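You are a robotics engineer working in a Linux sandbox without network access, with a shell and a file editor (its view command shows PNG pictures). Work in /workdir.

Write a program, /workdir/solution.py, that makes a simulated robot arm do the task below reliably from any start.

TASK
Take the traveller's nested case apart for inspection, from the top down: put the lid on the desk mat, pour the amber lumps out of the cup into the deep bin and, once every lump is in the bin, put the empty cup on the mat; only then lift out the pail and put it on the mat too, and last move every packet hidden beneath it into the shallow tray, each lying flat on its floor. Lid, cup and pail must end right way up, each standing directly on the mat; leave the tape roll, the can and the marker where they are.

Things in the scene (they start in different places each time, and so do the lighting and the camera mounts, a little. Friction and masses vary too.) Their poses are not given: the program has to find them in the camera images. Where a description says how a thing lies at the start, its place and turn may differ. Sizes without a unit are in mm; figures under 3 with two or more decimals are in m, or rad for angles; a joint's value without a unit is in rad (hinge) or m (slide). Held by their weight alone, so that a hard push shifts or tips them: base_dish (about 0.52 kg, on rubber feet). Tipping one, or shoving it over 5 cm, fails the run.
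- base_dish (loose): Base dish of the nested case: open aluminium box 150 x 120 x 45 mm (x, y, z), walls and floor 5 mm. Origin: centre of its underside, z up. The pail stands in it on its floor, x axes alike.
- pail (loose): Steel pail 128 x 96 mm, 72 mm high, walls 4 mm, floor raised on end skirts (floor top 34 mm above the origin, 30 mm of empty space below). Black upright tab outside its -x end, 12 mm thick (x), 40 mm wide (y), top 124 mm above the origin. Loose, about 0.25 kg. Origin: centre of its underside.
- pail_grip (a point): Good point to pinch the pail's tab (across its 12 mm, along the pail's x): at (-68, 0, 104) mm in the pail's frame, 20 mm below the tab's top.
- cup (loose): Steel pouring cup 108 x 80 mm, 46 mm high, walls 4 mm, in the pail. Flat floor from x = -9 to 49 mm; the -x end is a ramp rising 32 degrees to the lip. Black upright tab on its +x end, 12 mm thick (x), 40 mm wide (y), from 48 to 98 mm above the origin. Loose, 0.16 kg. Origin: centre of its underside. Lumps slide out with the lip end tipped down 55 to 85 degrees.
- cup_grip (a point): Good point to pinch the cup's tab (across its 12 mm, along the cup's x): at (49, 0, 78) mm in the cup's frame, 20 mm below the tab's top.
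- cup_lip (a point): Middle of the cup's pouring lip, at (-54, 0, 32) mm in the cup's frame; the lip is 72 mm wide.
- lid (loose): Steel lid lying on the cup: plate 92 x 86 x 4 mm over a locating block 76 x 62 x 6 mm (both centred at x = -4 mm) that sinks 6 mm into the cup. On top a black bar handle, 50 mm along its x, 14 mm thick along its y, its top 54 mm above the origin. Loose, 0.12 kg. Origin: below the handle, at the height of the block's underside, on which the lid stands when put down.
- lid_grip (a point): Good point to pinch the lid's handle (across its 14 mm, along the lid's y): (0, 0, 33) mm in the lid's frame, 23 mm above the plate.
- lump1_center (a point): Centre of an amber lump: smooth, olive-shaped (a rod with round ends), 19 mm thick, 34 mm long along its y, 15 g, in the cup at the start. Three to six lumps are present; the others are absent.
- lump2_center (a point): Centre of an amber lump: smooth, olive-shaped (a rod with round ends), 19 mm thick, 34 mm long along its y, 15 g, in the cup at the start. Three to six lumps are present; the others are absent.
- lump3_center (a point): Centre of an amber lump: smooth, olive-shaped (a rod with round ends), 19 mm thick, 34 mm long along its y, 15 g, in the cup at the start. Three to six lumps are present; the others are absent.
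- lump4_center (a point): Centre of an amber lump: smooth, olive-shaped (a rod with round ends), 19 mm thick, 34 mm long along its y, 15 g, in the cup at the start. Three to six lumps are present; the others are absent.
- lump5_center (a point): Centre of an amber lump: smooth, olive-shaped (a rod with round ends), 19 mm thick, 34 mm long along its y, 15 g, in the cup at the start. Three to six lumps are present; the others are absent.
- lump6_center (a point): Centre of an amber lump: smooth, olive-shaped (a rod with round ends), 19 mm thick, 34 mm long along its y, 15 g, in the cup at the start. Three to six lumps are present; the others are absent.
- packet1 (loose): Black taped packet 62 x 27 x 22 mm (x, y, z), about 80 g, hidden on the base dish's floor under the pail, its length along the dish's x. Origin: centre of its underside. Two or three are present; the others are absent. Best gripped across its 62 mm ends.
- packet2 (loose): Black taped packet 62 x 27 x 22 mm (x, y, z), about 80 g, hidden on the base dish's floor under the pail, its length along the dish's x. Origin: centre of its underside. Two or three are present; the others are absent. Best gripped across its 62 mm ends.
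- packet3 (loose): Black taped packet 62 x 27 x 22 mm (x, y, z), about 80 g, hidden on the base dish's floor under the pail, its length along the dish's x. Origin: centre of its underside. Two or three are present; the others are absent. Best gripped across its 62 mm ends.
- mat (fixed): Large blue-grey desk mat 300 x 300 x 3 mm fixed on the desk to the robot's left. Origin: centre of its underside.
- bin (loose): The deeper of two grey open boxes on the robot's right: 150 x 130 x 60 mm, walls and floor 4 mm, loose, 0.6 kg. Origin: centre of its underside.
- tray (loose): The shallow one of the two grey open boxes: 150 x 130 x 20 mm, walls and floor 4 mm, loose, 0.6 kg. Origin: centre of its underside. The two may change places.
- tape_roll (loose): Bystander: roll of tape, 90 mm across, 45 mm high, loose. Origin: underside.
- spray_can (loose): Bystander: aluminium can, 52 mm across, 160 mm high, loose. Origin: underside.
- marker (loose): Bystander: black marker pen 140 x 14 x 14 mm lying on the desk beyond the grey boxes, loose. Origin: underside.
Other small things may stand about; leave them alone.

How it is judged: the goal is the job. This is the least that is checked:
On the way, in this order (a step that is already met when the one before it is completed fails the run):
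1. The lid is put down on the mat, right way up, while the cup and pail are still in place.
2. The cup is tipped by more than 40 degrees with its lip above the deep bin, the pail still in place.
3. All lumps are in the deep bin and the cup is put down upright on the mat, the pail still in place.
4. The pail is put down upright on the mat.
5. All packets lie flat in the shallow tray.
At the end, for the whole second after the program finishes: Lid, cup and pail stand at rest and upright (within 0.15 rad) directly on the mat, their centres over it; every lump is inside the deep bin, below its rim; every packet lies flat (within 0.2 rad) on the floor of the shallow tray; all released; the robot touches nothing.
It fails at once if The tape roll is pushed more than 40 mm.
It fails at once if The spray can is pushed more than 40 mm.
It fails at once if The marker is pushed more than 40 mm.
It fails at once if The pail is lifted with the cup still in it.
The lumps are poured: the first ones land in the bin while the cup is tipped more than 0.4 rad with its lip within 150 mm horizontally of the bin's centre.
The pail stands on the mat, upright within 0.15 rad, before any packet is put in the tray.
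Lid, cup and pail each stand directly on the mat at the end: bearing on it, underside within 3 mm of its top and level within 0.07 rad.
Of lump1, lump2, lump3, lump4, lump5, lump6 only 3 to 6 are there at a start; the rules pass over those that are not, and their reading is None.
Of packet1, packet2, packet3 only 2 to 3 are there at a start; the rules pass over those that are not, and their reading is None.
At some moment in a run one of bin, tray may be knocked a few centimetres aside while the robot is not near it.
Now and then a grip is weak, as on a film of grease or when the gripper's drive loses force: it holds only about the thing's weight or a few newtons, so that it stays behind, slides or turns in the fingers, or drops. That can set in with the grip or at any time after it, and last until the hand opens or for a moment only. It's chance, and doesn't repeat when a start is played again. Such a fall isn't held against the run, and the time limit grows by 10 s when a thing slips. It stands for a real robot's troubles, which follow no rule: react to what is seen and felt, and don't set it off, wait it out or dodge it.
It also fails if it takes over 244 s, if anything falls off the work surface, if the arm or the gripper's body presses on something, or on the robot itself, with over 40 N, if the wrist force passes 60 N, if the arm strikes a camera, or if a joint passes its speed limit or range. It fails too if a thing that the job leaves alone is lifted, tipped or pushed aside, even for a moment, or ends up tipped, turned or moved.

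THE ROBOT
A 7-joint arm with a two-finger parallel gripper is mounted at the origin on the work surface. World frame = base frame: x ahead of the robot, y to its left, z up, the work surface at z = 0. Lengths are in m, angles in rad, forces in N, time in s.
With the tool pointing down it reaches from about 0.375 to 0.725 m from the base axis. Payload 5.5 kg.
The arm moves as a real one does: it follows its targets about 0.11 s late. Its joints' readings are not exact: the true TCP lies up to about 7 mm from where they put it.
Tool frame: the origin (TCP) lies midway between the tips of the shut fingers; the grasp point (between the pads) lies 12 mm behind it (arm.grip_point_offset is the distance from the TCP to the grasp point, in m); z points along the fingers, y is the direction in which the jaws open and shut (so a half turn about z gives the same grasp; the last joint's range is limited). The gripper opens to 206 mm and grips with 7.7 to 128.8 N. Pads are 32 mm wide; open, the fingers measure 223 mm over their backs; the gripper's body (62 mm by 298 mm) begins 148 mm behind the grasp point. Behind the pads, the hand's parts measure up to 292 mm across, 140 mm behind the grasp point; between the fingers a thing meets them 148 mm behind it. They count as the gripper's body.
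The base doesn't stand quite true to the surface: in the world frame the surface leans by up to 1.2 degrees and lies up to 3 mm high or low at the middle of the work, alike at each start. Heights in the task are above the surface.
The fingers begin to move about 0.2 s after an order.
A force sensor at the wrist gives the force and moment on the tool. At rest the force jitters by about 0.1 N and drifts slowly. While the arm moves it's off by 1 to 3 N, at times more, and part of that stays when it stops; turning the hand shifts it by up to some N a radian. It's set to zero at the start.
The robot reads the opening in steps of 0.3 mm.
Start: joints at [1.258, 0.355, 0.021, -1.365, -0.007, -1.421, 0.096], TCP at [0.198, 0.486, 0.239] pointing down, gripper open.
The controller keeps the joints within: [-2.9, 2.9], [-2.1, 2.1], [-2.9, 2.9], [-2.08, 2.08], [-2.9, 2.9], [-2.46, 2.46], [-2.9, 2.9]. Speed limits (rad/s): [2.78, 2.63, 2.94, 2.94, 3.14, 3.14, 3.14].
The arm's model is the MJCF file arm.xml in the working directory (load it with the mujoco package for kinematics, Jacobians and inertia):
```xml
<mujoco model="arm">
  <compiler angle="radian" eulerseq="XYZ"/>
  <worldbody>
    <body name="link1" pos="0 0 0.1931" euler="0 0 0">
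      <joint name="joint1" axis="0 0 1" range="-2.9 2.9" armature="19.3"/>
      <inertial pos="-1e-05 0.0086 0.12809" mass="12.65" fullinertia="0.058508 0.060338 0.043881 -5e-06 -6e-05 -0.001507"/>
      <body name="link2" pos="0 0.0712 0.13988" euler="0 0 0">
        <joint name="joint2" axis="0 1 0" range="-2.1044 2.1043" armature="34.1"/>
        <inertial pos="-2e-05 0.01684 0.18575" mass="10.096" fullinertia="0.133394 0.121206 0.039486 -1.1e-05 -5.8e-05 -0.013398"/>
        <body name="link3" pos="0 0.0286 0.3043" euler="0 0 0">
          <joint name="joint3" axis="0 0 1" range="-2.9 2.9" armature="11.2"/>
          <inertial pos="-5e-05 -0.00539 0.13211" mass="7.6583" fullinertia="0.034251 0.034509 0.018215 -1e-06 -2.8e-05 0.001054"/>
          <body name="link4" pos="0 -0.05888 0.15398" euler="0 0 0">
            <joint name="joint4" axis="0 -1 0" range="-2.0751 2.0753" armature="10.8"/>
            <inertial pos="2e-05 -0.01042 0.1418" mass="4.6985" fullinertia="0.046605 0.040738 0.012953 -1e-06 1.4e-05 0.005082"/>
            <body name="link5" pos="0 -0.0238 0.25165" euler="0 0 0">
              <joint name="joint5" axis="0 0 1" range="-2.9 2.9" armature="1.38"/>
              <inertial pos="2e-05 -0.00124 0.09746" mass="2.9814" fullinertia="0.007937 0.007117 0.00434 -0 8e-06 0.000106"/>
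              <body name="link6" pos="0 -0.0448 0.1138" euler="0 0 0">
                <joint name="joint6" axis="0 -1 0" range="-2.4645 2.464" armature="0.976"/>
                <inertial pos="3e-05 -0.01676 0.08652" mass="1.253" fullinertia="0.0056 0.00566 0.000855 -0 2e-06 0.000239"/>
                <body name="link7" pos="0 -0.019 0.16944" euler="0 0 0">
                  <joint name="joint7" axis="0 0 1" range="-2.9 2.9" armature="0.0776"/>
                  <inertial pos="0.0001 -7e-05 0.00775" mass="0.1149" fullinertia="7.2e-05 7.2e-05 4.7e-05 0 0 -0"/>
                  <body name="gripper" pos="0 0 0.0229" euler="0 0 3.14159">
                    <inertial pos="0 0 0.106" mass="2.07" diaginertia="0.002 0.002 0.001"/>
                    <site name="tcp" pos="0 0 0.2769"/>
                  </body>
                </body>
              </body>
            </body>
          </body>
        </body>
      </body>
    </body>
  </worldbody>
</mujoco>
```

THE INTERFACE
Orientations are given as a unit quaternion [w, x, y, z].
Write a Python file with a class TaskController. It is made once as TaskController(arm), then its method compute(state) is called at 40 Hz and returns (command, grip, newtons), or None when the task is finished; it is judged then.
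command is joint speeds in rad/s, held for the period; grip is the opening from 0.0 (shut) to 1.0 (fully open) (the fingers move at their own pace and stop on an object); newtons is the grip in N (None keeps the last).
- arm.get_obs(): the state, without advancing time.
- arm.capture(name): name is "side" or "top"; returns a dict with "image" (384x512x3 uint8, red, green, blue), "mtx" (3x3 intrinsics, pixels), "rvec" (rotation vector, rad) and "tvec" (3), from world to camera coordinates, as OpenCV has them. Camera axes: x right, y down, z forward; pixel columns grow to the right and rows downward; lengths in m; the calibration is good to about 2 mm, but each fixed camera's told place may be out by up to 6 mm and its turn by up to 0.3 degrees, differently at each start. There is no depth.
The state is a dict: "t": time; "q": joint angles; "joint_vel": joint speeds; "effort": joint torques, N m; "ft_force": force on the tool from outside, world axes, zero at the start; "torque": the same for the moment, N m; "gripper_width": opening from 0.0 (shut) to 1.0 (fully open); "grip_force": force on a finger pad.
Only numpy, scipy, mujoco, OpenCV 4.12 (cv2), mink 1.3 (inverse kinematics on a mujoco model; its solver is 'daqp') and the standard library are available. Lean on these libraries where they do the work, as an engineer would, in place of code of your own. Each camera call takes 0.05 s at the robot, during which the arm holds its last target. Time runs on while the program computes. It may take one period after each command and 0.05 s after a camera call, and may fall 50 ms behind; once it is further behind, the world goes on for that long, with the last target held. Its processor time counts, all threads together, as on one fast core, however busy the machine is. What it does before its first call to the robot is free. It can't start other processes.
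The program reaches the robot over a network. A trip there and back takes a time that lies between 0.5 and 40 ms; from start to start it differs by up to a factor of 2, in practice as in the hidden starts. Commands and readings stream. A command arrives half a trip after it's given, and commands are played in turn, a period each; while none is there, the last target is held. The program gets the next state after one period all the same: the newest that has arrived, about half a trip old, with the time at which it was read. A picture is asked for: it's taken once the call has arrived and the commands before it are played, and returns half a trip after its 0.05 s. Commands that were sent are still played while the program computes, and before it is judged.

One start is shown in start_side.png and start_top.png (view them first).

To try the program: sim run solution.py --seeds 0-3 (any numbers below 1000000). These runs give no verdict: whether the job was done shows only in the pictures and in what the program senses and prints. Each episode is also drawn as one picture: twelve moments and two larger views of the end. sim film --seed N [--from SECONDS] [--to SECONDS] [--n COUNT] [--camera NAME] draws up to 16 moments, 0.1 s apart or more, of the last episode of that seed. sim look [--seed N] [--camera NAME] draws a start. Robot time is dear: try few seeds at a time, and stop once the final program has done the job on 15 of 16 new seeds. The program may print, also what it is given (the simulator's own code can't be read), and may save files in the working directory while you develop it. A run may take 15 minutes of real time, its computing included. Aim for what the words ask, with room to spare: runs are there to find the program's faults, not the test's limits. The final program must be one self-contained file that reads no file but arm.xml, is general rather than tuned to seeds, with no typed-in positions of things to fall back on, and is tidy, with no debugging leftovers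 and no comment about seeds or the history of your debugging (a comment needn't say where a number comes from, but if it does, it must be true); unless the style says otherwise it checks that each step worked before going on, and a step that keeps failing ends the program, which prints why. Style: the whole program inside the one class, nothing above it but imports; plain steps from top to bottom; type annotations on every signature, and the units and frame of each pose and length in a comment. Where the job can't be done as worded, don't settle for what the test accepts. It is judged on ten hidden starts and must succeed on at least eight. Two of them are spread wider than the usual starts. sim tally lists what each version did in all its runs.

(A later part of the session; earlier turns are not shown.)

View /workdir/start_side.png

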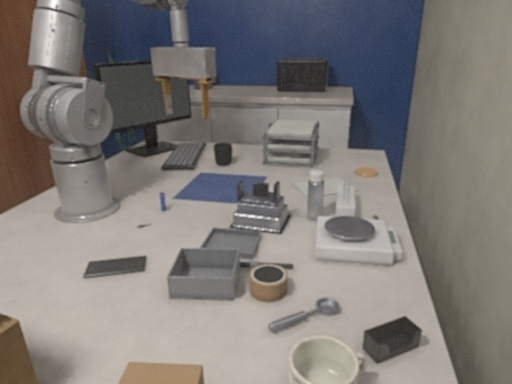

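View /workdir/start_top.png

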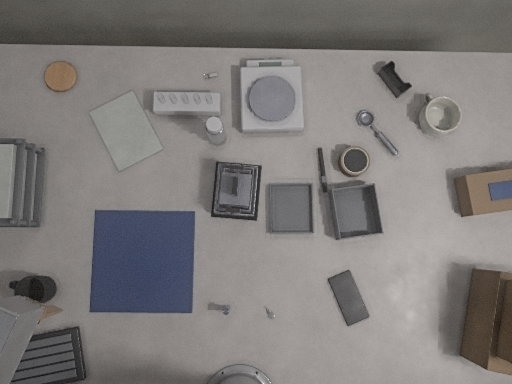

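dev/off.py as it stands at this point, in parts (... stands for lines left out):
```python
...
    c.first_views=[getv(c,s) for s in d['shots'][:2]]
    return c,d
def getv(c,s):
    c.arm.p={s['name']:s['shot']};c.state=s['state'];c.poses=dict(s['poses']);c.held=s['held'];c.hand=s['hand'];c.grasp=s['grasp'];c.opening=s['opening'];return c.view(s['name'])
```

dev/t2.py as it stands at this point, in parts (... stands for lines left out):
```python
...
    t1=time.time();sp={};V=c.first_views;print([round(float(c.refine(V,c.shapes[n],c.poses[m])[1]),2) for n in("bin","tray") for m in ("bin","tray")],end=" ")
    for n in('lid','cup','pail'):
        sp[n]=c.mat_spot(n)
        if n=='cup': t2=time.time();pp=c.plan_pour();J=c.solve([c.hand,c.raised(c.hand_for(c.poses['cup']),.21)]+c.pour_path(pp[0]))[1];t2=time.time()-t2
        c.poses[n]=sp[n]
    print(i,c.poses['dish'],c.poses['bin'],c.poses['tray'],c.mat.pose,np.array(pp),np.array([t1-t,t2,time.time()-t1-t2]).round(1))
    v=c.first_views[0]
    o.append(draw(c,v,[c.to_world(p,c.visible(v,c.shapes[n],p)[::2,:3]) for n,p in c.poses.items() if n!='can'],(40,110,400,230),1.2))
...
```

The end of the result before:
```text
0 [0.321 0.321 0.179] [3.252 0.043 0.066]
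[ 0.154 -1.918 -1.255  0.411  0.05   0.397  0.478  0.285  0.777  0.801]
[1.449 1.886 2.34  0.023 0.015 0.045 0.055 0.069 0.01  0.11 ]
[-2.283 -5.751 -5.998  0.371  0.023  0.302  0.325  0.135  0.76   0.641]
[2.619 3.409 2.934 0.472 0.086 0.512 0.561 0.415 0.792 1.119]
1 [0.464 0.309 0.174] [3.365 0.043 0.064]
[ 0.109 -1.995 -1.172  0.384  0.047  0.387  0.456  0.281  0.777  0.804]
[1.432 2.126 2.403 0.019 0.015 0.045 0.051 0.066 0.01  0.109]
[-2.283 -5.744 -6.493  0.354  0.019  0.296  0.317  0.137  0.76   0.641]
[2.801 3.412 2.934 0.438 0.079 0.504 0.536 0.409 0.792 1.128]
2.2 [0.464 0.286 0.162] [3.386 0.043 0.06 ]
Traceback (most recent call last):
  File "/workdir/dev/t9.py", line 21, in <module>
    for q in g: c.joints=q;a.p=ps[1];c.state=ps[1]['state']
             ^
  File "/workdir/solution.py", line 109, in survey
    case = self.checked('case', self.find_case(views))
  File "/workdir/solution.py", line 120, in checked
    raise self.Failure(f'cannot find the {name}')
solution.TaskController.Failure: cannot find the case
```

```bash
cd /workdir/dev; python - <<'E'
from ed import *
between("    # TCP (m) and jaw heading","    def __init__",'''    WALL = {'dish': 0.005, 'bin': 0.004, 'tray': 0.004}  # m, thickness of the open boxes' walls and floors
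    # TCP (m) and jaw heading (rad) in the thing's frame; gripped width and opening (m); force (N).
    GRASP = {'lid': SimpleNamespace(tcp=(0, 0, 0.019), yaw=np.pi / 2, width=0.014, opening=0.046, force=25),
             'cup': SimpleNamespace(tcp=(0.049, 0, 0.057), yaw=0, width=0.012, opening=0.038, force=40),
             'pail': SimpleNamespace(tcp=(-0.068, 0, 0.083), yaw=0, width=0.012, opening=0.038, force=40),
             'packet': SimpleNamespace(tcp=(0, 0, 0.008), yaw=0, width=0.062, opening=0.082, force=20),
             'packet sides': SimpleNamespace(tcp=(0, 0, 0.008), yaw=np.pi / 2, width=0.027, opening=0.042, force=20),
             'lump': SimpleNamespace(tcp=(0, 0, 0.005), yaw=np.pi / 2, width=0.019, opening=0.036, force=15)}

''')
between("        self.poses: dict = {}","        self.state: dict","""        self.first_views: list = []  # the untouched scene, top and side
        self.poses: dict = {}  # last known pose of each large thing that is not in the hand
        self.desk = 0.0  # m, world z of the desk near the case
        self.mat = SimpleNamespace()
        self.held: Optional[str] = None
        self.grasp = self.GRASP['lid']  # how the held thing sits in the hand
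        self.source = np.zeros(4)  # the pose from which it was picked up
        self.opening, self.force = self.STROKE, 20.0  # gripper orders, m and N
""")
between("    def move_to_mat(","    # ------------------------------------------------------------------ handling",'''    def move_to_mat(self, name: str) -> Steps:
        """Put the lid or the pail on the mat, and see that it stands there."""
        for _ in range(self.TRIES):
            try:
                spot = self.mat_spot(name)
                yield from self.pick(name, self.poses[name], self.aimed(self.GRASP[name], self.poses[name], spot))
                yield from self.lift(spot)
                yield from self.carry(spot)
                yield from self.set_down(spot, 0.011)
                yield from self.locate(name, 0.02)
            except self.Mishap as reason:
                yield from self.recover(reason)
                yield from self.locate(name, 0.18)
            if self.on_mat(name):
                self.say(f'the {name} stands on the mat')
                return
        raise self.Failure(f'the {name} is not on the mat after {self.TRIES} tries')

    def empty_cup(self) -> Steps:
        """Pour the lumps into the bin and, once all are seen to be there, put the cup on the mat."""
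        full = True
        for _ in range(self.TRIES):
            try:
                spot = self.mat_spot('cup')
                if full:
                    yield from self.pour()
                else:
                    yield from self.pick('cup', self.poses['cup'], self.aimed(self.GRASP['cup'], self.poses['cup'], spot))
                    yield from self.lift(spot)
                yield from self.carry(spot)
                if self.loose_lumps([self.view('top'), self.view('side')]):
                    yield from self.put_back('not every lump is in the bin')
                yield from self.set_down(spot, 0.011)
                yield from self.locate('cup', 0.02)
            except self.Mishap as reason:
                yield from self.recover(reason)
                yield from self.locate('cup', 0.18)
            full = yield from self.gather_lumps()
            if not full and self.on_mat('cup'):
                self.say('the lumps are in the bin and the cup stands on the mat')
                return
        raise self.Failure(f'the cup is not empty and on the mat after {self.TRIES} tries')

    def gather_lumps(self) -> Steps:
        """Put any spilled lumps into the bin by hand; returns whether there are still lumps in the cup."""
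        for _ in range(6 + self.TRIES):
            lumps = self.loose_lumps((yield from self.look(self.poses['bin'], self.poses['cup'], radius=0.15)))
            spilled = [lump for lump in lumps if self.gap('cup', self.poses['cup'], lump[None, :3])[0] > 0.006]
            if not spilled:
                return bool(lumps)
            self.say(f'{len(spilled)} spilled')
            try:
                lump, grasp = self.best_grasp('lump', spilled, [])
                spot = np.array([*self.to_world(self.poses['bin'], [0, 0, 0.026])[0], lump[3]])
                yield from self.pick('lump', lump, self.aimed(grasp, lump, spot))
                yield from self.lift(spot)
                yield from self.carry(spot)
                yield from self.set_down(spot, 0.002)
            except self.Mishap as reason:
                yield from self.recover(reason)
        raise self.Failure('cannot get the spilled lumps into the bin')

    def move_packets(self) -> Steps:
        """Move the packets, one at a time, until all that were ever seen lie in the tray."""
        total, placed = 2, []  # there are at least two; those placed are kept as poses in the tray's frame
        for _ in range(4 + self.TRIES):
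            waiting, placed = yield from self.sort_packets(total, placed)
            total = max(total, len(waiting) + len(placed))
            self.say(f'{len(placed)} of {total} packets lie in the tray')
            if len(placed) == total:
                return
            if not waiting:
                raise self.Failure('a packet is nowhere to be seen')
            try:
                packet, grasp = self.best_grasp('packet', waiting, [self.absolute('tray', p) for p in placed])
                spot = self.tray_spot(packet, grasp, placed)
                yield from self.pick('packet', packet, self.aimed(grasp, packet, spot))
                yield from self.lift(spot)
                yield from self.carry(spot)
                if self.track_boxes([self.view('top'), self.view('side')]):
                    self.track_boxes((yield from self.look(self.poses['tray'])))
                    spot = self.tray_spot(packet, grasp, placed)
                    yield from self.carry(spot)
                yield from self.set_down(spot, 0.007)
            except self.Mishap as reason:
                yield from self.recover(reason)
        raise self.Failure('the packets are not all in the tray')

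    def recover(self, reason: Exception) -> Steps:
        """After a mishap: note where the thing was last felt, let go and rise clear."""
        self.say(f'{reason}; looking again')
        if self.held in self.NEST:
            self.poses[self.held] = self.held_pose(self.measured_hand())
        self.opening, self.held = self.grasp.opening, None
        yield from self.wait(0.6)
        yield from self.move(self.overhead(self.hand), speed=0.12)

''')
between("    def hand_for(","    def gap(",'''    @staticmethod
    def changed(grasp: SimpleNamespace, **changes: Any) -> SimpleNamespace:
        """A copy of a grasp with some of its values replaced."""
        return SimpleNamespace(**{**vars(grasp), **changes})

    def hand_for(self, pose: np.ndarray, grasp: SimpleNamespace) -> np.ndarray:
        """The hand pose of a grasp on a thing at a pose."""
        return np.array([*self.to_world(pose, grasp.tcp)[0], pose[3] + grasp.yaw, 0, 0])

    def held_pose(self, hand: np.ndarray) -> np.ndarray:
        """The pose of the held thing for a hand pose."""
        frame = hand[:4] - [0, 0, 0, self.grasp.yaw]
        return np.array([*self.to_world(frame, np.negative(self.grasp.tcp))[0], frame[3]])

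    def aimed(self, grasp: SimpleNamespace, start: np.ndarray, goal: np.ndarray) -> SimpleNamespace:
        """The grasp, turned by half turns so that the last joint is within its range at both poses."""
        options = [self.changed(grasp, yaw=grasp.yaw + k * np.pi) for k in range(-4, 5)]
        costs = [10 * max(2.4, *(abs(self.wrist_turn(self.hand_for(pose, option))) for pose in (start, goal)))
                 + abs(start[3] + option.yaw - self.hand[3]) for option in options]
        return options[np.argmin(costs)]

    def pick(self, name: str, pose: np.ndarray, grasp: SimpleNamespace) -> Steps:
        """Come down on a thing and grip it; slowly wherever the fingers could land on something."""
        self.grasp, self.source, self.opening = grasp, pose, grasp.opening
        hand = self.hand_for(pose, grasp)
        hand[4] = self.tip_over_can(hand)
        top = pose[2] + self.BODY[name][3]
        if name not in self.NEST:
            slow_from = max(top, self.rim_near(pose)) + 0.006
        elif np.abs(self.to_local(self.poses['dish'], pose[:3]) - [0, 0, self.NEST[name]]).max() < 0.003:
            slow_from = hand[2] + 0.004
        else:
            slow_from = top + 0.006
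        yield from self.travel(self.raised(hand, max(top, slow_from) + 0.025))
        met = yield from self.move(self.raised(hand, slow_from), hand, speed=(0.05, self.CREEP), guard=5)
        if met and self.hand[2] > hand[2] + 0.007:
            raise self.Mishap(f'the fingers met something on the way to the {name}')
        self.opening, self.force = 0.0, grasp.force
        yield from self.wait(0.7)
        if abs(self.state['gripper_width'] * self.STROKE - grasp.width) > 0.006:
            raise self.Mishap(f'the fingers missed the {name}')
        self.held = name
        self.poses.pop(name, None)

    def rim_near(self, pose: np.ndarray) -> float:
        """World z (m) of the highest box rim that the fingers might meet around a pose."""
        return max((self.poses[name][2] + self.BODY[name][3] for name in self.WALL
                    if self.gap(name, self.poses[name], pose[None, :3])[0] < 0.06), default=self.desk)

    def tip_over_can(self, hand: np.ndarray) -> float:
        """The tip (rad) that lifts the end of the gripper's body over the can during a low grasp."""
        can = self.to_local(hand[:4], self.poses['can'][:3] + [0, 0, self.BODY['can'][3]])[0]
        if abs(can[0]) > 0.19 or abs(can[1]) > 0.08 or can[2] < 0.13:
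            return 0.0
        return -0.08 * np.sign(can[0])

    def lift(self, goal: np.ndarray) -> Steps:
        """Lift the gripped thing high enough for the way to a goal pose; put it back if the grip proves poor."""
        start = self.held_pose(self.hand)
        rise = max(self.safe_heights(self.line(start, goal, 25)).max() - start[2], 0.01)
        yield from self.move(self.raised(self.hand, self.hand[2] + rise), speed=0.08)
        if self.has_slid() or self.state['grip_force'] < 0.5 * self.force:
            yield from self.put_back(f'the grip on the {self.held} is poor')

    def has_slid(self) -> bool:
        """See from the side whether the lid, cup or pail hangs lower than it was gripped; allow for it if so."""
        if self.held not in self.NEST:
            return False
        view, pose = self.view('side'), self.held_pose(self.measured_hand())
        shifts = self.grid([-0.002, 0, 0.002], [0], np.arange(-0.036, 0.006, 0.001), [0])
        edges = self.visible(view, self.shapes[self.held], pose)
        scores = self.edge_match(view, edges, pose + shifts, 0.7) / max(len(edges), 60)
        if scores.max() < max(scores[shifts[:, 2] > -0.007].max() + 0.05, 0.22):
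            return False
        self.grasp = self.changed(self.grasp, tcp=self.grasp.tcp - shifts[scores.argmax(), :3] * [0, 0, 1])
        self.say(f'the {self.held} has slid {-1000 * shifts[scores.argmax(), 2]:.0f} mm in the fingers')
        return True

    def put_back(self, reason: str) -> Steps:
        """Return the held thing to where it was picked up, and give up this try."""
        if np.linalg.norm((self.held_pose(self.hand) - self.source)[:2]) > 0.01:
            yield from self.carry(self.source)
        yield from self.set_down(self.source, 0.004)
        raise self.Mishap(reason)

    def carry(self, goal: np.ndarray) -> Steps:
        """Bring the held thing over a goal pose, no higher than the things on the way require."""
        poses = self.line(self.held_pose(self.hand), goal, 25)
        heights = np.maximum(self.safe_heights(poses), goal[2])
        if heights.max() > poses[0, 2] + 0.005:
            yield from self.move(self.raised(self.hand, self.hand[2] + heights.max() - poses[0, 2]), speed=0.12)
        passed = min(np.flatnonzero(heights > heights[-1] + 0.001).max(initial=0) + 3, len(poses) - 1)
        yield from self.move(self.hand_for(self.raised(poses[passed], heights.max()), self.grasp),
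                             self.hand_for(self.raised(goal, heights[-1]), self.grasp), speed=(0.28, 0.2))

    def safe_heights(self, poses: np.ndarray) -> np.ndarray:
        """For each pose of the held thing, the world z (m) at which it clears everything beneath."""
        centre, length, width, _ = self.BODY[self.held]
        margin = 0.014 if self.held in self.NEST else 0.03  # the fingers stand out beside the small things
        rim = self.grid(centre + np.linspace(-length, length, 5), np.linspace(-width, width, 5), [0])
        points = self.to_world(poses, rim).reshape(-1, 3)
        tops = np.full(len(poses), self.desk + 0.045)  # the tape roll's top, wherever it is
        for name, pose in self.poses.items():
            over = self.gap(name, pose, points).reshape(len(poses), -1).min(1) < margin
            tops[over] = np.maximum(tops[over], pose[2] + self.BODY[name][3])
        return tops + 0.018

''')
between("    def set_down(","    def comfortable(",'''    def set_down(self, goal: np.ndarray, doubt: float) -> Steps:
        """Lower the held thing until it is felt to stand, within `doubt` m of the goal's height; let go."""
        name, hand = self.held, self.hand_for(goal, self.grasp)
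        while self.force > 15:  # so light that the thing slides in the fingers before the wrist is overloaded
            self.force -= 1
            yield from self.wait(1 / self.RATE)
        yield from self.wait(0.15)
        yield from self.move(self.raised(hand, hand[2] + doubt + 0.003), self.raised(hand, hand[2] - doubt),
                             speed=(0.06, self.CREEP), guard=4.5)
        if name in self.NEST:
            self.poses[name] = self.raised(self.held_pose(self.measured_hand()), goal[2])
        self.opening, self.held = self.grasp.width + 0.016, None
        yield from self.wait(0.55)
        top = max(goal[2] + self.BODY[name][3], self.rim_near(goal), self.hand[2])
        yield from self.move(self.raised(self.hand, top + 0.015), speed=0.1)

    # ------------------------------------------------------------------ pouring

    def pour(self) -> Steps:
        """Take the cup to the bin, tip it slowly, and bring it level again."""
        heading, grasp = self.plan_pour()
        yield from self.pick('cup', self.poses['cup'], grasp)
        yield from self.lift(self.held_pose(self.pour_path(heading, grasp)[0]))
        for _ in range(self.TRIES):
            yield from self.carry(self.held_pose(self.pour_path(heading, self.grasp)[0]) + [0, 0, 0.02, 0])
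            if not self.track_boxes([self.view('top'), self.view('side')]):
                break
        self.has_slid()
        if self.state['grip_force'] < 0.5 * self.force:
            yield from self.put_back('the grip on the cup is too weak to pour')
        path = self.pour_path(heading, self.grasp)
        yield from self.move(*path, speed=0.12, turn_rate=0.5)
        yield from self.wait(0.7)
        yield from self.move(*path[-2::-1], speed=0.2, turn_rate=1.0)
        self.has_slid()

    def pour_path(self, heading: float, grasp: SimpleNamespace) -> list:
        """Hand poses that tip the cup, at yaw `heading` (rad), about the lower edge of its lip end over the bin."""
        frame = np.array([*self.poses['bin'][:3], heading])
        side = -np.cos(grasp.yaw)  # +1 if the tool's y axis points to the lip
        path = []
        # The tip (rad), and where that edge is: back from the bin's centre, and above its underside (m).
        for tip, back, up in ((0, -0.07, 0.1), (0.25, 0.005, 0.085), (0.48, 0.048, 0.073), (0.7, 0.048, 0.072),
                              (0.9, 0.048, 0.072), (1.05, 0.048, 0.072), (1.19, 0.048, 0.072)):
            tcp = Rotation.from_euler('y', -tip).apply(np.add(grasp.tcp, [0.054, 0, 0])) + [back, 0, up]
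            path.append(np.array([*self.to_world(frame, tcp)[0], heading + grasp.yaw, side * tip, 0]))
        return path

    def plan_pour(self) -> tuple:
        """The cup's yaw for pouring (rad) and the grasp that leave the leaning hand the most room."""
        cup, options = self.poses['cup'], []
        parts = np.vstack([self.grid([-0.035, 0.035], np.linspace(-0.15, 0.15, 7), [-0.15, -0.2, -0.26]),
                           self.grid([-0.06, 0.06], [-0.06, 0.06], [-0.35, -0.47])])  # body and wrist; m, tool frame
        for jaw, turn in self.grid(np.pi * np.arange(-4, 5), np.arange(-4.0, 4.01, 0.25)):
            grasp = self.changed(self.GRASP['cup'], yaw=jaw)
            if abs(self.wrist_turn(self.hand_for(cup, grasp))) > 2.6:
                continue
            path = self.pour_path(cup[3] + turn, grasp)
            if abs(self.wrist_turn(path[0])) > 2.6:
                continue
            rear = self.grid([-0.04, 0, 0.04], [0, -0.05 * np.cos(jaw)], [grasp.tcp[2]])  # the cup's underside
            points = np.vstack([hand[:3] + np.vstack([parts, rear]) @ self.rotation(hand).T for hand in path])
            room = min(np.maximum(self.gap(name, pose, points), points[:, 2] - pose[2] - self.BODY[name][3]).min()
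                       for name, pose in self.poses.items() if name not in ('cup', 'bin'))
            reach = np.hypot(points[:, 0], points[:, 1])
            room = min(room, reach.min() - 0.22, 0.82 - reach[points[:, 2] < 0.2].max())
            if room > 0.008:
                options.append((0.003 * abs(turn) - min(room, 0.04), cup[3] + turn, grasp, path))
        for _, heading, grasp, path in sorted(options, key=lambda option: option[0]):
            joints = self.solve([self.hand, self.overhead(self.hand_for(cup, grasp))] + path, coarse=True)[1]
            if joints is not None and self.comfortable(joints[-6:]):
                return heading, grasp
        raise self.Failure('there is no room to tip the cup over the bin')

''')
between("    def pour(self, heading","    # ------------------------------------------------------------------ choosing","")
between("    def next_packet(","    # ------------------------------------------------------------------ moving",'''    def fingers(self, grasp: SimpleNamespace) -> np.ndarray:
        """Points (m, thing's frame) that cover the ground swept by the fingers between open and gripping."""
        reach = np.linspace(grasp.width / 2, grasp.opening / 2 + 0.01, 7)
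        points = self.grid(np.append(reach, -reach), np.linspace(-0.016, 0.016, 9), [0])
        return self.to_world(np.array([*grasp.tcp, grasp.yaw]), points)

    def best_grasp(self, name: str, waiting: list, others: list) -> tuple:
        """The pose of the packet or lump, and the grasp on it, that leave the most room around the fingers."""
        options = []
        for pose in waiting:
            obstacles = list(self.poses.items()) + [(name, other) for other in waiting + others if other is not pose]
            for kind in [kind for kind in self.GRASP if kind.startswith(name)]:
                plain = self.GRASP[kind]
                for offset in np.arange(-0.008, 0.0081, 0.0005):  # m, along the pads
                    tcp = self.to_world(np.array([*plain.tcp, plain.yaw]), [0, offset, 0])[0]
                    grasp = self.changed(plain, tcp=tcp)
                    points = self.to_world(pose, self.fingers(grasp))
                    room = 0.006
                    for other, place in obstacles:
                        gaps = self.gap(other, place, points)
                        room = min(room, (np.maximum(gaps, -gaps - self.WALL[other]) if other in self.WALL
                                          else gaps).min())
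                    options.append((room - 0.1 * abs(offset) - 0.005 * (kind != name), pose, grasp))
        return max(options, key=lambda option: option[0])[1:]

    def tray_spot(self, packet: np.ndarray, grasp: SimpleNamespace, placed: list) -> np.ndarray:
        """A pose on the tray's floor with room for a packet and the fingers; in crosswise rows if possible."""
        tray = self.poses['tray']
        places = self.grid(np.arange(-0.048, 0.0481, 0.003), np.arange(-0.039, 0.0391, 0.003), [0.004],
                           (packet[3] - tray[3]) // np.pi * np.pi + np.pi / 2 * np.arange(2))  # tray frame
        footprint = np.vstack([self.grid(np.linspace(-0.031, 0.031, 5), [-0.0135, 0, 0.0135], [0]),
                               self.fingers(self.changed(grasp, opening=grasp.width + 0.014))[::2]])
        points = self.to_world(places, footprint).reshape(-1, 3)
        room = np.min([-self.gap('tray', np.zeros(4), points) - self.WALL['tray']]
                      + [self.gap('packet', other, points) for other in placed], 0).reshape(len(places), -1).min(1)
        if room.max() < 0:
            raise self.Failure('there is no room in the tray')
        untidy = np.abs(places[:, 0] + 0.042) + np.abs(places[:, 1]) + 0.1 * np.abs(np.cos(places[:, 3]))
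        return self.absolute('tray', places[np.argmax(np.minimum(room, 0.009) - 0.05 * untidy)])

''')
rep("half = self.opening / 2 + 0.005 if self.held is None else self.GRASP[self.held].width / 2 + 0.005","half = self.state['gripper_width'] * self.STROKE / 2 + 0.005")
rep("< self.GRASP[self.held].width - 0.006:","< self.grasp.width - 0.008:")
between("    def travel(","    def look(",'''    def overhead(self, hand: np.ndarray) -> np.ndarray:
        """A hand pose raised clear of everything or, far out, as high as the arm reaches."""
        ceiling = np.sqrt(max(0.81 ** 2 - hand[0] ** 2 - hand[1] ** 2, 0)) - 0.136  # m, with the elbow almost straight
        return self.raised(hand, max(hand[2], min(self.CLEAR, ceiling)))

    def travel(self, goal: np.ndarray) -> Steps:
        """Take the hand to a pose, over the top of everything."""
        yield from self.move(self.overhead(self.hand), self.overhead(goal), goal, speed=(0.25, 0.45, 0.2))
        yield from self.wait(0.2)

''')
between("    def moved_with(","    @staticmethod\n    def grid(",'''    def absolute(self, box: str, pose: np.ndarray) -> np.ndarray:
        """The world pose of a pose given in a box's frame."""
        return np.array([*self.to_world(self.poses[box], pose[:3])[0], self.poses[box][3] + pose[3]])

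    def relative(self, box: str, pose: np.ndarray) -> np.ndarray:
        """A world pose in a box's frame."""
        return np.array([*self.to_local(self.poses[box], pose[:3])[0], pose[3] - self.poses[box][3]])

''')
between("    def track_boxes(","    def find_packets(",'''    def track_boxes(self, views: list) -> bool:
        """Follow the bin and the tray if they were knocked aside; returns whether one was."""
        knocked = False
        for name in ('bin', 'tray'):
            old = self.poses[name]
            near, near_score = self.refine(views, self.shapes[name], old)
            around = old + self.grid(*[np.arange(-0.096, 0.097, 0.008)] * 2, [0], np.arange(-0.5, 0.51, 0.1))
            far, far_score = max(self.box_fits(views, name, around, 4), key=lambda fit: fit[1])
            new, score = (far, far_score) if far_score > near_score + 0.05 else (near, near_score)
            moved = np.linalg.norm(new[:2] - old[:2])
            in_sight = self.behind_arm(views[0], self.to_world(old, self.shapes[name][0][:, :3])).mean() < 0.3
            if score > 0.25 and (moved > 0.015 or in_sight):
                self.poses[name] = new
                if moved > 0.015:
                    self.say(f'the {name} has been knocked {1000 * moved:.0f} mm aside')
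                    knocked = True
        return knocked

    def locate(self, name: str, radius: float) -> Steps:
        """Look for the upright lid, cup or pail within `radius` m of where it was last known to be."""
        last = self.poses[name]
        views = yield from self.look(last, radius=radius + 0.06)
        turns = np.arange(-np.pi, np.pi, 0.13) if radius > 0.05 else np.arange(-0.2, 0.21, 0.1)
        poses = self.raised(last, self.desk) + self.grid(*[np.arange(-radius, radius, 0.008)] * 2, [0], turns)
        edges = self.visible(views[0], self.shapes[name], self.raised(last, self.desk))
        scores = self.edge_match(views[0], edges[::3], poses, 1.4)
        starts = self.peaks(poses, scores, 8) + [self.poses['dish'] + [0, 0, self.NEST[name], 0]] * (radius > 0.05)
        fits = [self.refine(views, self.shapes[name], pose, (1, 1, 1, 1)) for pose in starts]
        self.poses[name] = self.checked(name, max(fits, key=lambda fit: fit[1]))

    def floor_under(self, place: np.ndarray) -> float:
        """World z (m) of what a small thing rests on at a place [x, y] (m, world)."""
        for name, floor in (('pail', 0.034), *self.WALL.items()):
            if self.gap(name, self.poses[name], np.array([[*place[:2], 0]]))[0] < 0:
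                return self.poses[name][2] + floor
        return self.desk

    def loose_lumps(self, views: list) -> list:
        """Poses (x along their length) of the amber patches outside the bin that were not there at the start."""
        self.track_boxes(views)
        points = self.grid(np.arange(0.2, 0.86, 0.003), np.arange(-0.7, 0.62, 0.003), [self.desk + 0.012])
        amber = []
        for view, share in ((views[0], 1.0), (self.first_views[0], 0.5)):
            red, green, _ = cv2.split(cv2.GaussianBlur(view.image, (0, 0), 0.8))
            redness = (red - green) / (red + green + 20)
            layer = np.minimum((redness - np.median(redness)) / 0.06, (view.warmth - np.median(view.warmth)) / 0.1)
            amber.append((self.sample(view, layer, points.reshape(220, -1, 3)) > share).astype(np.uint8))
        new = amber[0] & (1 - cv2.dilate(amber[1], np.ones((5, 5), np.uint8)))
        count, labels = cv2.connectedComponents(cv2.morphologyEx(new, cv2.MORPH_OPEN, np.ones((3, 3), np.uint8)))
        lumps = []
        for patch in (points[labels.ravel() == k] for k in range(1, count)):
            centre = patch.mean(0)
            if (len(patch) >= 20 and self.behind_arm(views[0], patch).mean() < 0.5
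                    and self.gap('bin', self.poses['bin'], centre[None])[0] > 0):
                along = np.linalg.eigh(np.cov(patch[:, :2].T))[1][:, 1]
                lumps.append(np.array([*centre[:2], self.floor_under(centre),
                                       self.wrap(np.arctan2(along[1], along[0]), np.pi)]))
        return lumps

    def sort_packets(self, total: int, earlier: list) -> Steps:
        """Look for `total` packets; returns those still to move (world) and those flat in the tray (its frame)."""
        views = yield from self.look(self.poses['dish'], self.poses['tray'])
        self.track_boxes(views)
        self.poses['dish'] = self.refine(views, self.shapes['dish'], self.poses['dish'])[0]
        packets = self.find_packets(views[0], [self.poses['dish'], self.poses['tray']], 0.06)
        if len(packets) < total:
            along = list(np.linspace(self.poses['dish'], self.poses['tray'], 3))
            packets = self.find_packets(views[0], along, 0.18)
        waiting, placed = [], []
        outline = self.grid(np.linspace(-0.029, 0.029, 7), [-0.011, 0, 0.011], [0])  # m, packet frame
        for packet in packets:
            local = self.relative('tray', packet)
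            points = self.to_world(local, outline)
            beyond = self.gap('tray', np.zeros(4), points)
            if any(np.linalg.norm((local - other)[:2]) > 0.008 and self.gap('packet', other, points).min() < -0.003
                   for other in earlier):
                waiting.append(packet + [0, 0, 0.016, 0])  # on top of another one
            elif beyond.max() < -0.001:
                placed.append(local)
            else:
                waiting.append(packet + [0, 0, 0.008 * (beyond.min() < 0), 0])  # higher if it leans on the rim
        return waiting, placed

''')
between("    def find_packets(","        scores = self.packet_match(view, poses, [",'''    def find_packets(self, view: SimpleNamespace, centres: list, span: float) -> list:
        """Poses of the packets that lie within about `span` m of any of some poses."""
        around = self.grid(*[np.arange(-span, span, 0.004)] * 2, [0.005], np.arange(-np.pi, np.pi, np.pi / 12))
        poses = np.vstack([centre + around for centre in centres])
''')
rep("""        for pose in self.peaks(poses[scores > 0.8], scores[scores > 0.8], 12, 0.012):
""","""        for pose in self.peaks(poses[scores > 0.75], scores[scores > 0.75], 30, 0.012):
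            pose = self.raised(pose, self.floor_under(pose))
""")
rep("for pose in self.peaks(poses, scores, 3) for turn in (0, np.pi)]","for pose in self.peaks(poses, scores, 5) for turn in (0, np.pi)]")
done()
E
sed -i "s/;c.grasp=s\['grasp'\]/;c.grasp=s['grasp'] if not isinstance(s['grasp'],np.ndarray) else c.changed(c.GRASP[s['held'] or 'lid'],tcp=s['grasp'][:3],yaw=s['grasp'][3])/" off.py
cat > t10.py <<'E'
from off import *
for i in map(int,sys.argv[1:]):
    c,d=load(i);S=d['shots']
    for k,s in enumerate(S[:-1]):
        if s['name']=='top' and s['who'] in('look','empty_cup'):
            V=[getv(c,s)]+([getv(c,S[k+1])] if S[k+1]['name']=='side' else []);getv(c,s);t=time.time()
            L=c.loose_lumps(V);t1=time.time();P=c.find_packets(V[0],list(np.linspace(c.poses['dish'],c.poses['tray'],3)),.18)
            print(i,round(s['state']['t']),s['who'],'lumps',len(L),[l[:2] for l in L][:2],'packets',len(P),np.round([t1-t,time.time()-t1],1))
E
OMP_NUM_THREADS=1 python t10.py 0 1 2 3 4 5 | grep -v knocked; sed -i 's/c.pour_path(pp\[0\])/c.pour_path(*pp)/;s/c.hand_for(c.poses\[.cup.\])/c.hand_for(c.poses["cup"],pp[1])/;s/np.array(pp)/round(pp[0],2)/' t2.py; OMP_NUM_THREADS=1 python t2.py | cut -c100-
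```

View /tmp/a.png

```text
0 22 look lumps 1 [array([0.686, 0.142])] packets 0 [0.3 3.1]
0 42 empty_cup lumps 0 [] packets 0 [0.2 1.4]
0 51 look lumps 0 [] packets 0 [0.3 0.9]
0 66 look lumps 0 [] packets 3 [0.3 2.3]
0 67 look lumps 0 [] packets 3 [0.3 2.3]
1 23 look lumps 2 [array([0.63 , 0.101]), array([0.65 , 0.069])] packets 0 [0.3 1.1]
1 44 empty_cup lumps 0 [] packets 0 [0.2 2.5]
1 54 look lumps 0 [] packets 0 [0.2 0.6]
1 69 look lumps 0 [] packets 3 [0.2 0.7]
1 70 look lumps 0 [] packets 3 [0.2 1.5]
2 23 look lumps 2 [array([0.524, 0.017]), array([0.535, 0.054])] packets 0 [0.2 1.1]
2 45 empty_cup lumps 0 [] packets 0 [0.1 0.7]
2 54 look lumps 0 [] packets 0 [0.2 1. ]
2 69 look lumps 0 [] packets 3 [0.2 0.6]
2 70 look lumps 0 [] packets 3 [0.2 0.7]
2 89 look lumps 0 [] packets 3 [0.2 1.6]
2 108 look lumps 0 [] packets 3 [0.2 1.1]
2 127 look lumps 0 [] packets 3 [0.2 0.7]
3 22 look lumps 1 [array([0.663, 0.051])] packets 0 [0.2 1.9]
3 43 empty_cup lumps 0 [] packets 0 [0.1 1.4]
3 51 look lumps 0 [] packets 0 [0.2 0.7]
3 66 look lumps 0 [] packets 2 [0.2 0.8]
3 67 look lumps 0 [] packets 2 [0.2 0.6]
3 86 look lumps 0 [] packets 2 [0.1 0.6]
3 106 look lumps 0 [] packets 2 [0.1 1.4]
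3 114 look lumps 0 [] packets 2 [0.2 0.6]
4 22 look lumps 2 [array([0.53 , 0.032]), array([0.531, 0.074])] packets 0 [0.1 0.6]
4 43 empty_cup lumps 0 [] packets 0 [0.1 0.5]
4 51 look lumps 0 [] packets 0 [0.1 0.5]
4 65 look lumps 0 [] packets 3 [0.1 0.7]
4 66 look lumps 0 [] packets 3 [0.1 0.7]
4 83 look lumps 0 [] packets 3 [0.1 0.6]
4 102 look lumps 0 [] packets 3 [0.1 1. ]
4 120 look lumps 0 [] packets 3 [0.1 0.6]
5 23 look lumps 2 [array([ 0.693, -0.08 ]), array([ 0.704, -0.043])] packets 1 [0.2 0.6]
5 43 empty_cup lumps 0 [] packets 0 [0.1 0.5]
5 52 look lumps 0 [] packets 0 [0.2 0.5]
5 66 look lumps 0 [] packets 3 [0.2 1. ]
5 67 look lumps 0 [] packets 3 [0.2 0.6]
5 87 look lumps 0 [] packets 3 [0.2 0.6]
5 106 look lumps 0 [] packets 3 [0.2 1.6]
5 125 look lumps 0 [] packets 3 [0.2 0.6]
.002  0.2  ] [ 0.451  0.426  0.008 -0.031] 0.53 [2.9 0.1 0.2]
.005  0.188] [0.497 0.354 0.006 0.046] 0.81 [2.7 0.1 0.1]
   0.004 -0.166] [ 0.443  0.392  0.007 -0.1  ] 0.24 [2.7 0.1 0.1]
.006 -0.004] [ 0.5    0.375  0.01  -0.024] 0.36 [2.7 0.1 0.1]
66  0.005  0.41 ] [0.436 0.272 0.008 0.   ] 0.57 [2.6 0.1 0.1]
97  0.003  0.38 ] [ 0.524  0.311  0.008 -0.083] 0.21 [2.6 0.1 0.1]
43  0.005  0.188] [ 0.51   0.4    0.011 -0.019] 0.7 [2.6 0.1 0.1]
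87  0.006  0.368] [0.518 0.42  0.009 0.034] 0.1 [2.6 0.1 0.1]
0.004 -0.082] [ 0.517  0.311  0.008 -0.133] 0.44 [2.8 0.1 0.1]
0.007  0.074] [0.46  0.283 0.01  0.083] 0.31 [2.9 0.1 0.1]
445  0.001 -0.286] [ 0.637  0.339  0.009 -0.068] 0.34 [2.9 0.1 0.1]
124  0.005  0.458] [0.416 0.336 0.008 0.   ] 0.73 [3.1 0.1 0.1]
466  0.001 -0.334] [ 0.458  0.334  0.007 -0.058] 0.6 [3.6 0.1 0.1]
173  0.005  0.044] [ 0.524  0.317  0.009 -0.018] 0.36 [4.5 0.1 0.1]
 0.005  0.158] [0.602 0.273 0.01  0.032] 0.59 [5.2 0.1 0.1]
415  0.003 -0.052] [0.48  0.244 0.009 0.153] 0.66 [4.4 0.2 0.1]
71  0.002 -0.022] [ 0.397  0.281  0.005 -0.108] 3.45 [4.3 0.2 0.1]
397  0.005 -0.25 ] [ 0.47   0.283  0.01  -0.142] 1.05 [4.4 0.1 0.2]
432  0.003  0.038] [0.603 0.363 0.006 0.045] 0.42 [4.3 0.1 0.1]
471  0.005 -0.052] [ 0.444  0.393  0.009 -0.133] 0.54 [4.7 0.1 0.1]
 0.002  0.278] [ 0.571  0.357  0.004 -0.041] 0.33 [4.7 0.1 0.1]
62  0.009  0.206] [ 0.455  0.318  0.009 -0.051] 0.73 [4.1 0.1 0.1]
0.006 -0.094] [0.524 0.32  0.008 0.   ] 0.37 [3.5 0.1 0.1]
4   0.007 -0.136] [0.542 0.257 0.011 0.128] 0.6 [3.5 0.1 0.1]
```

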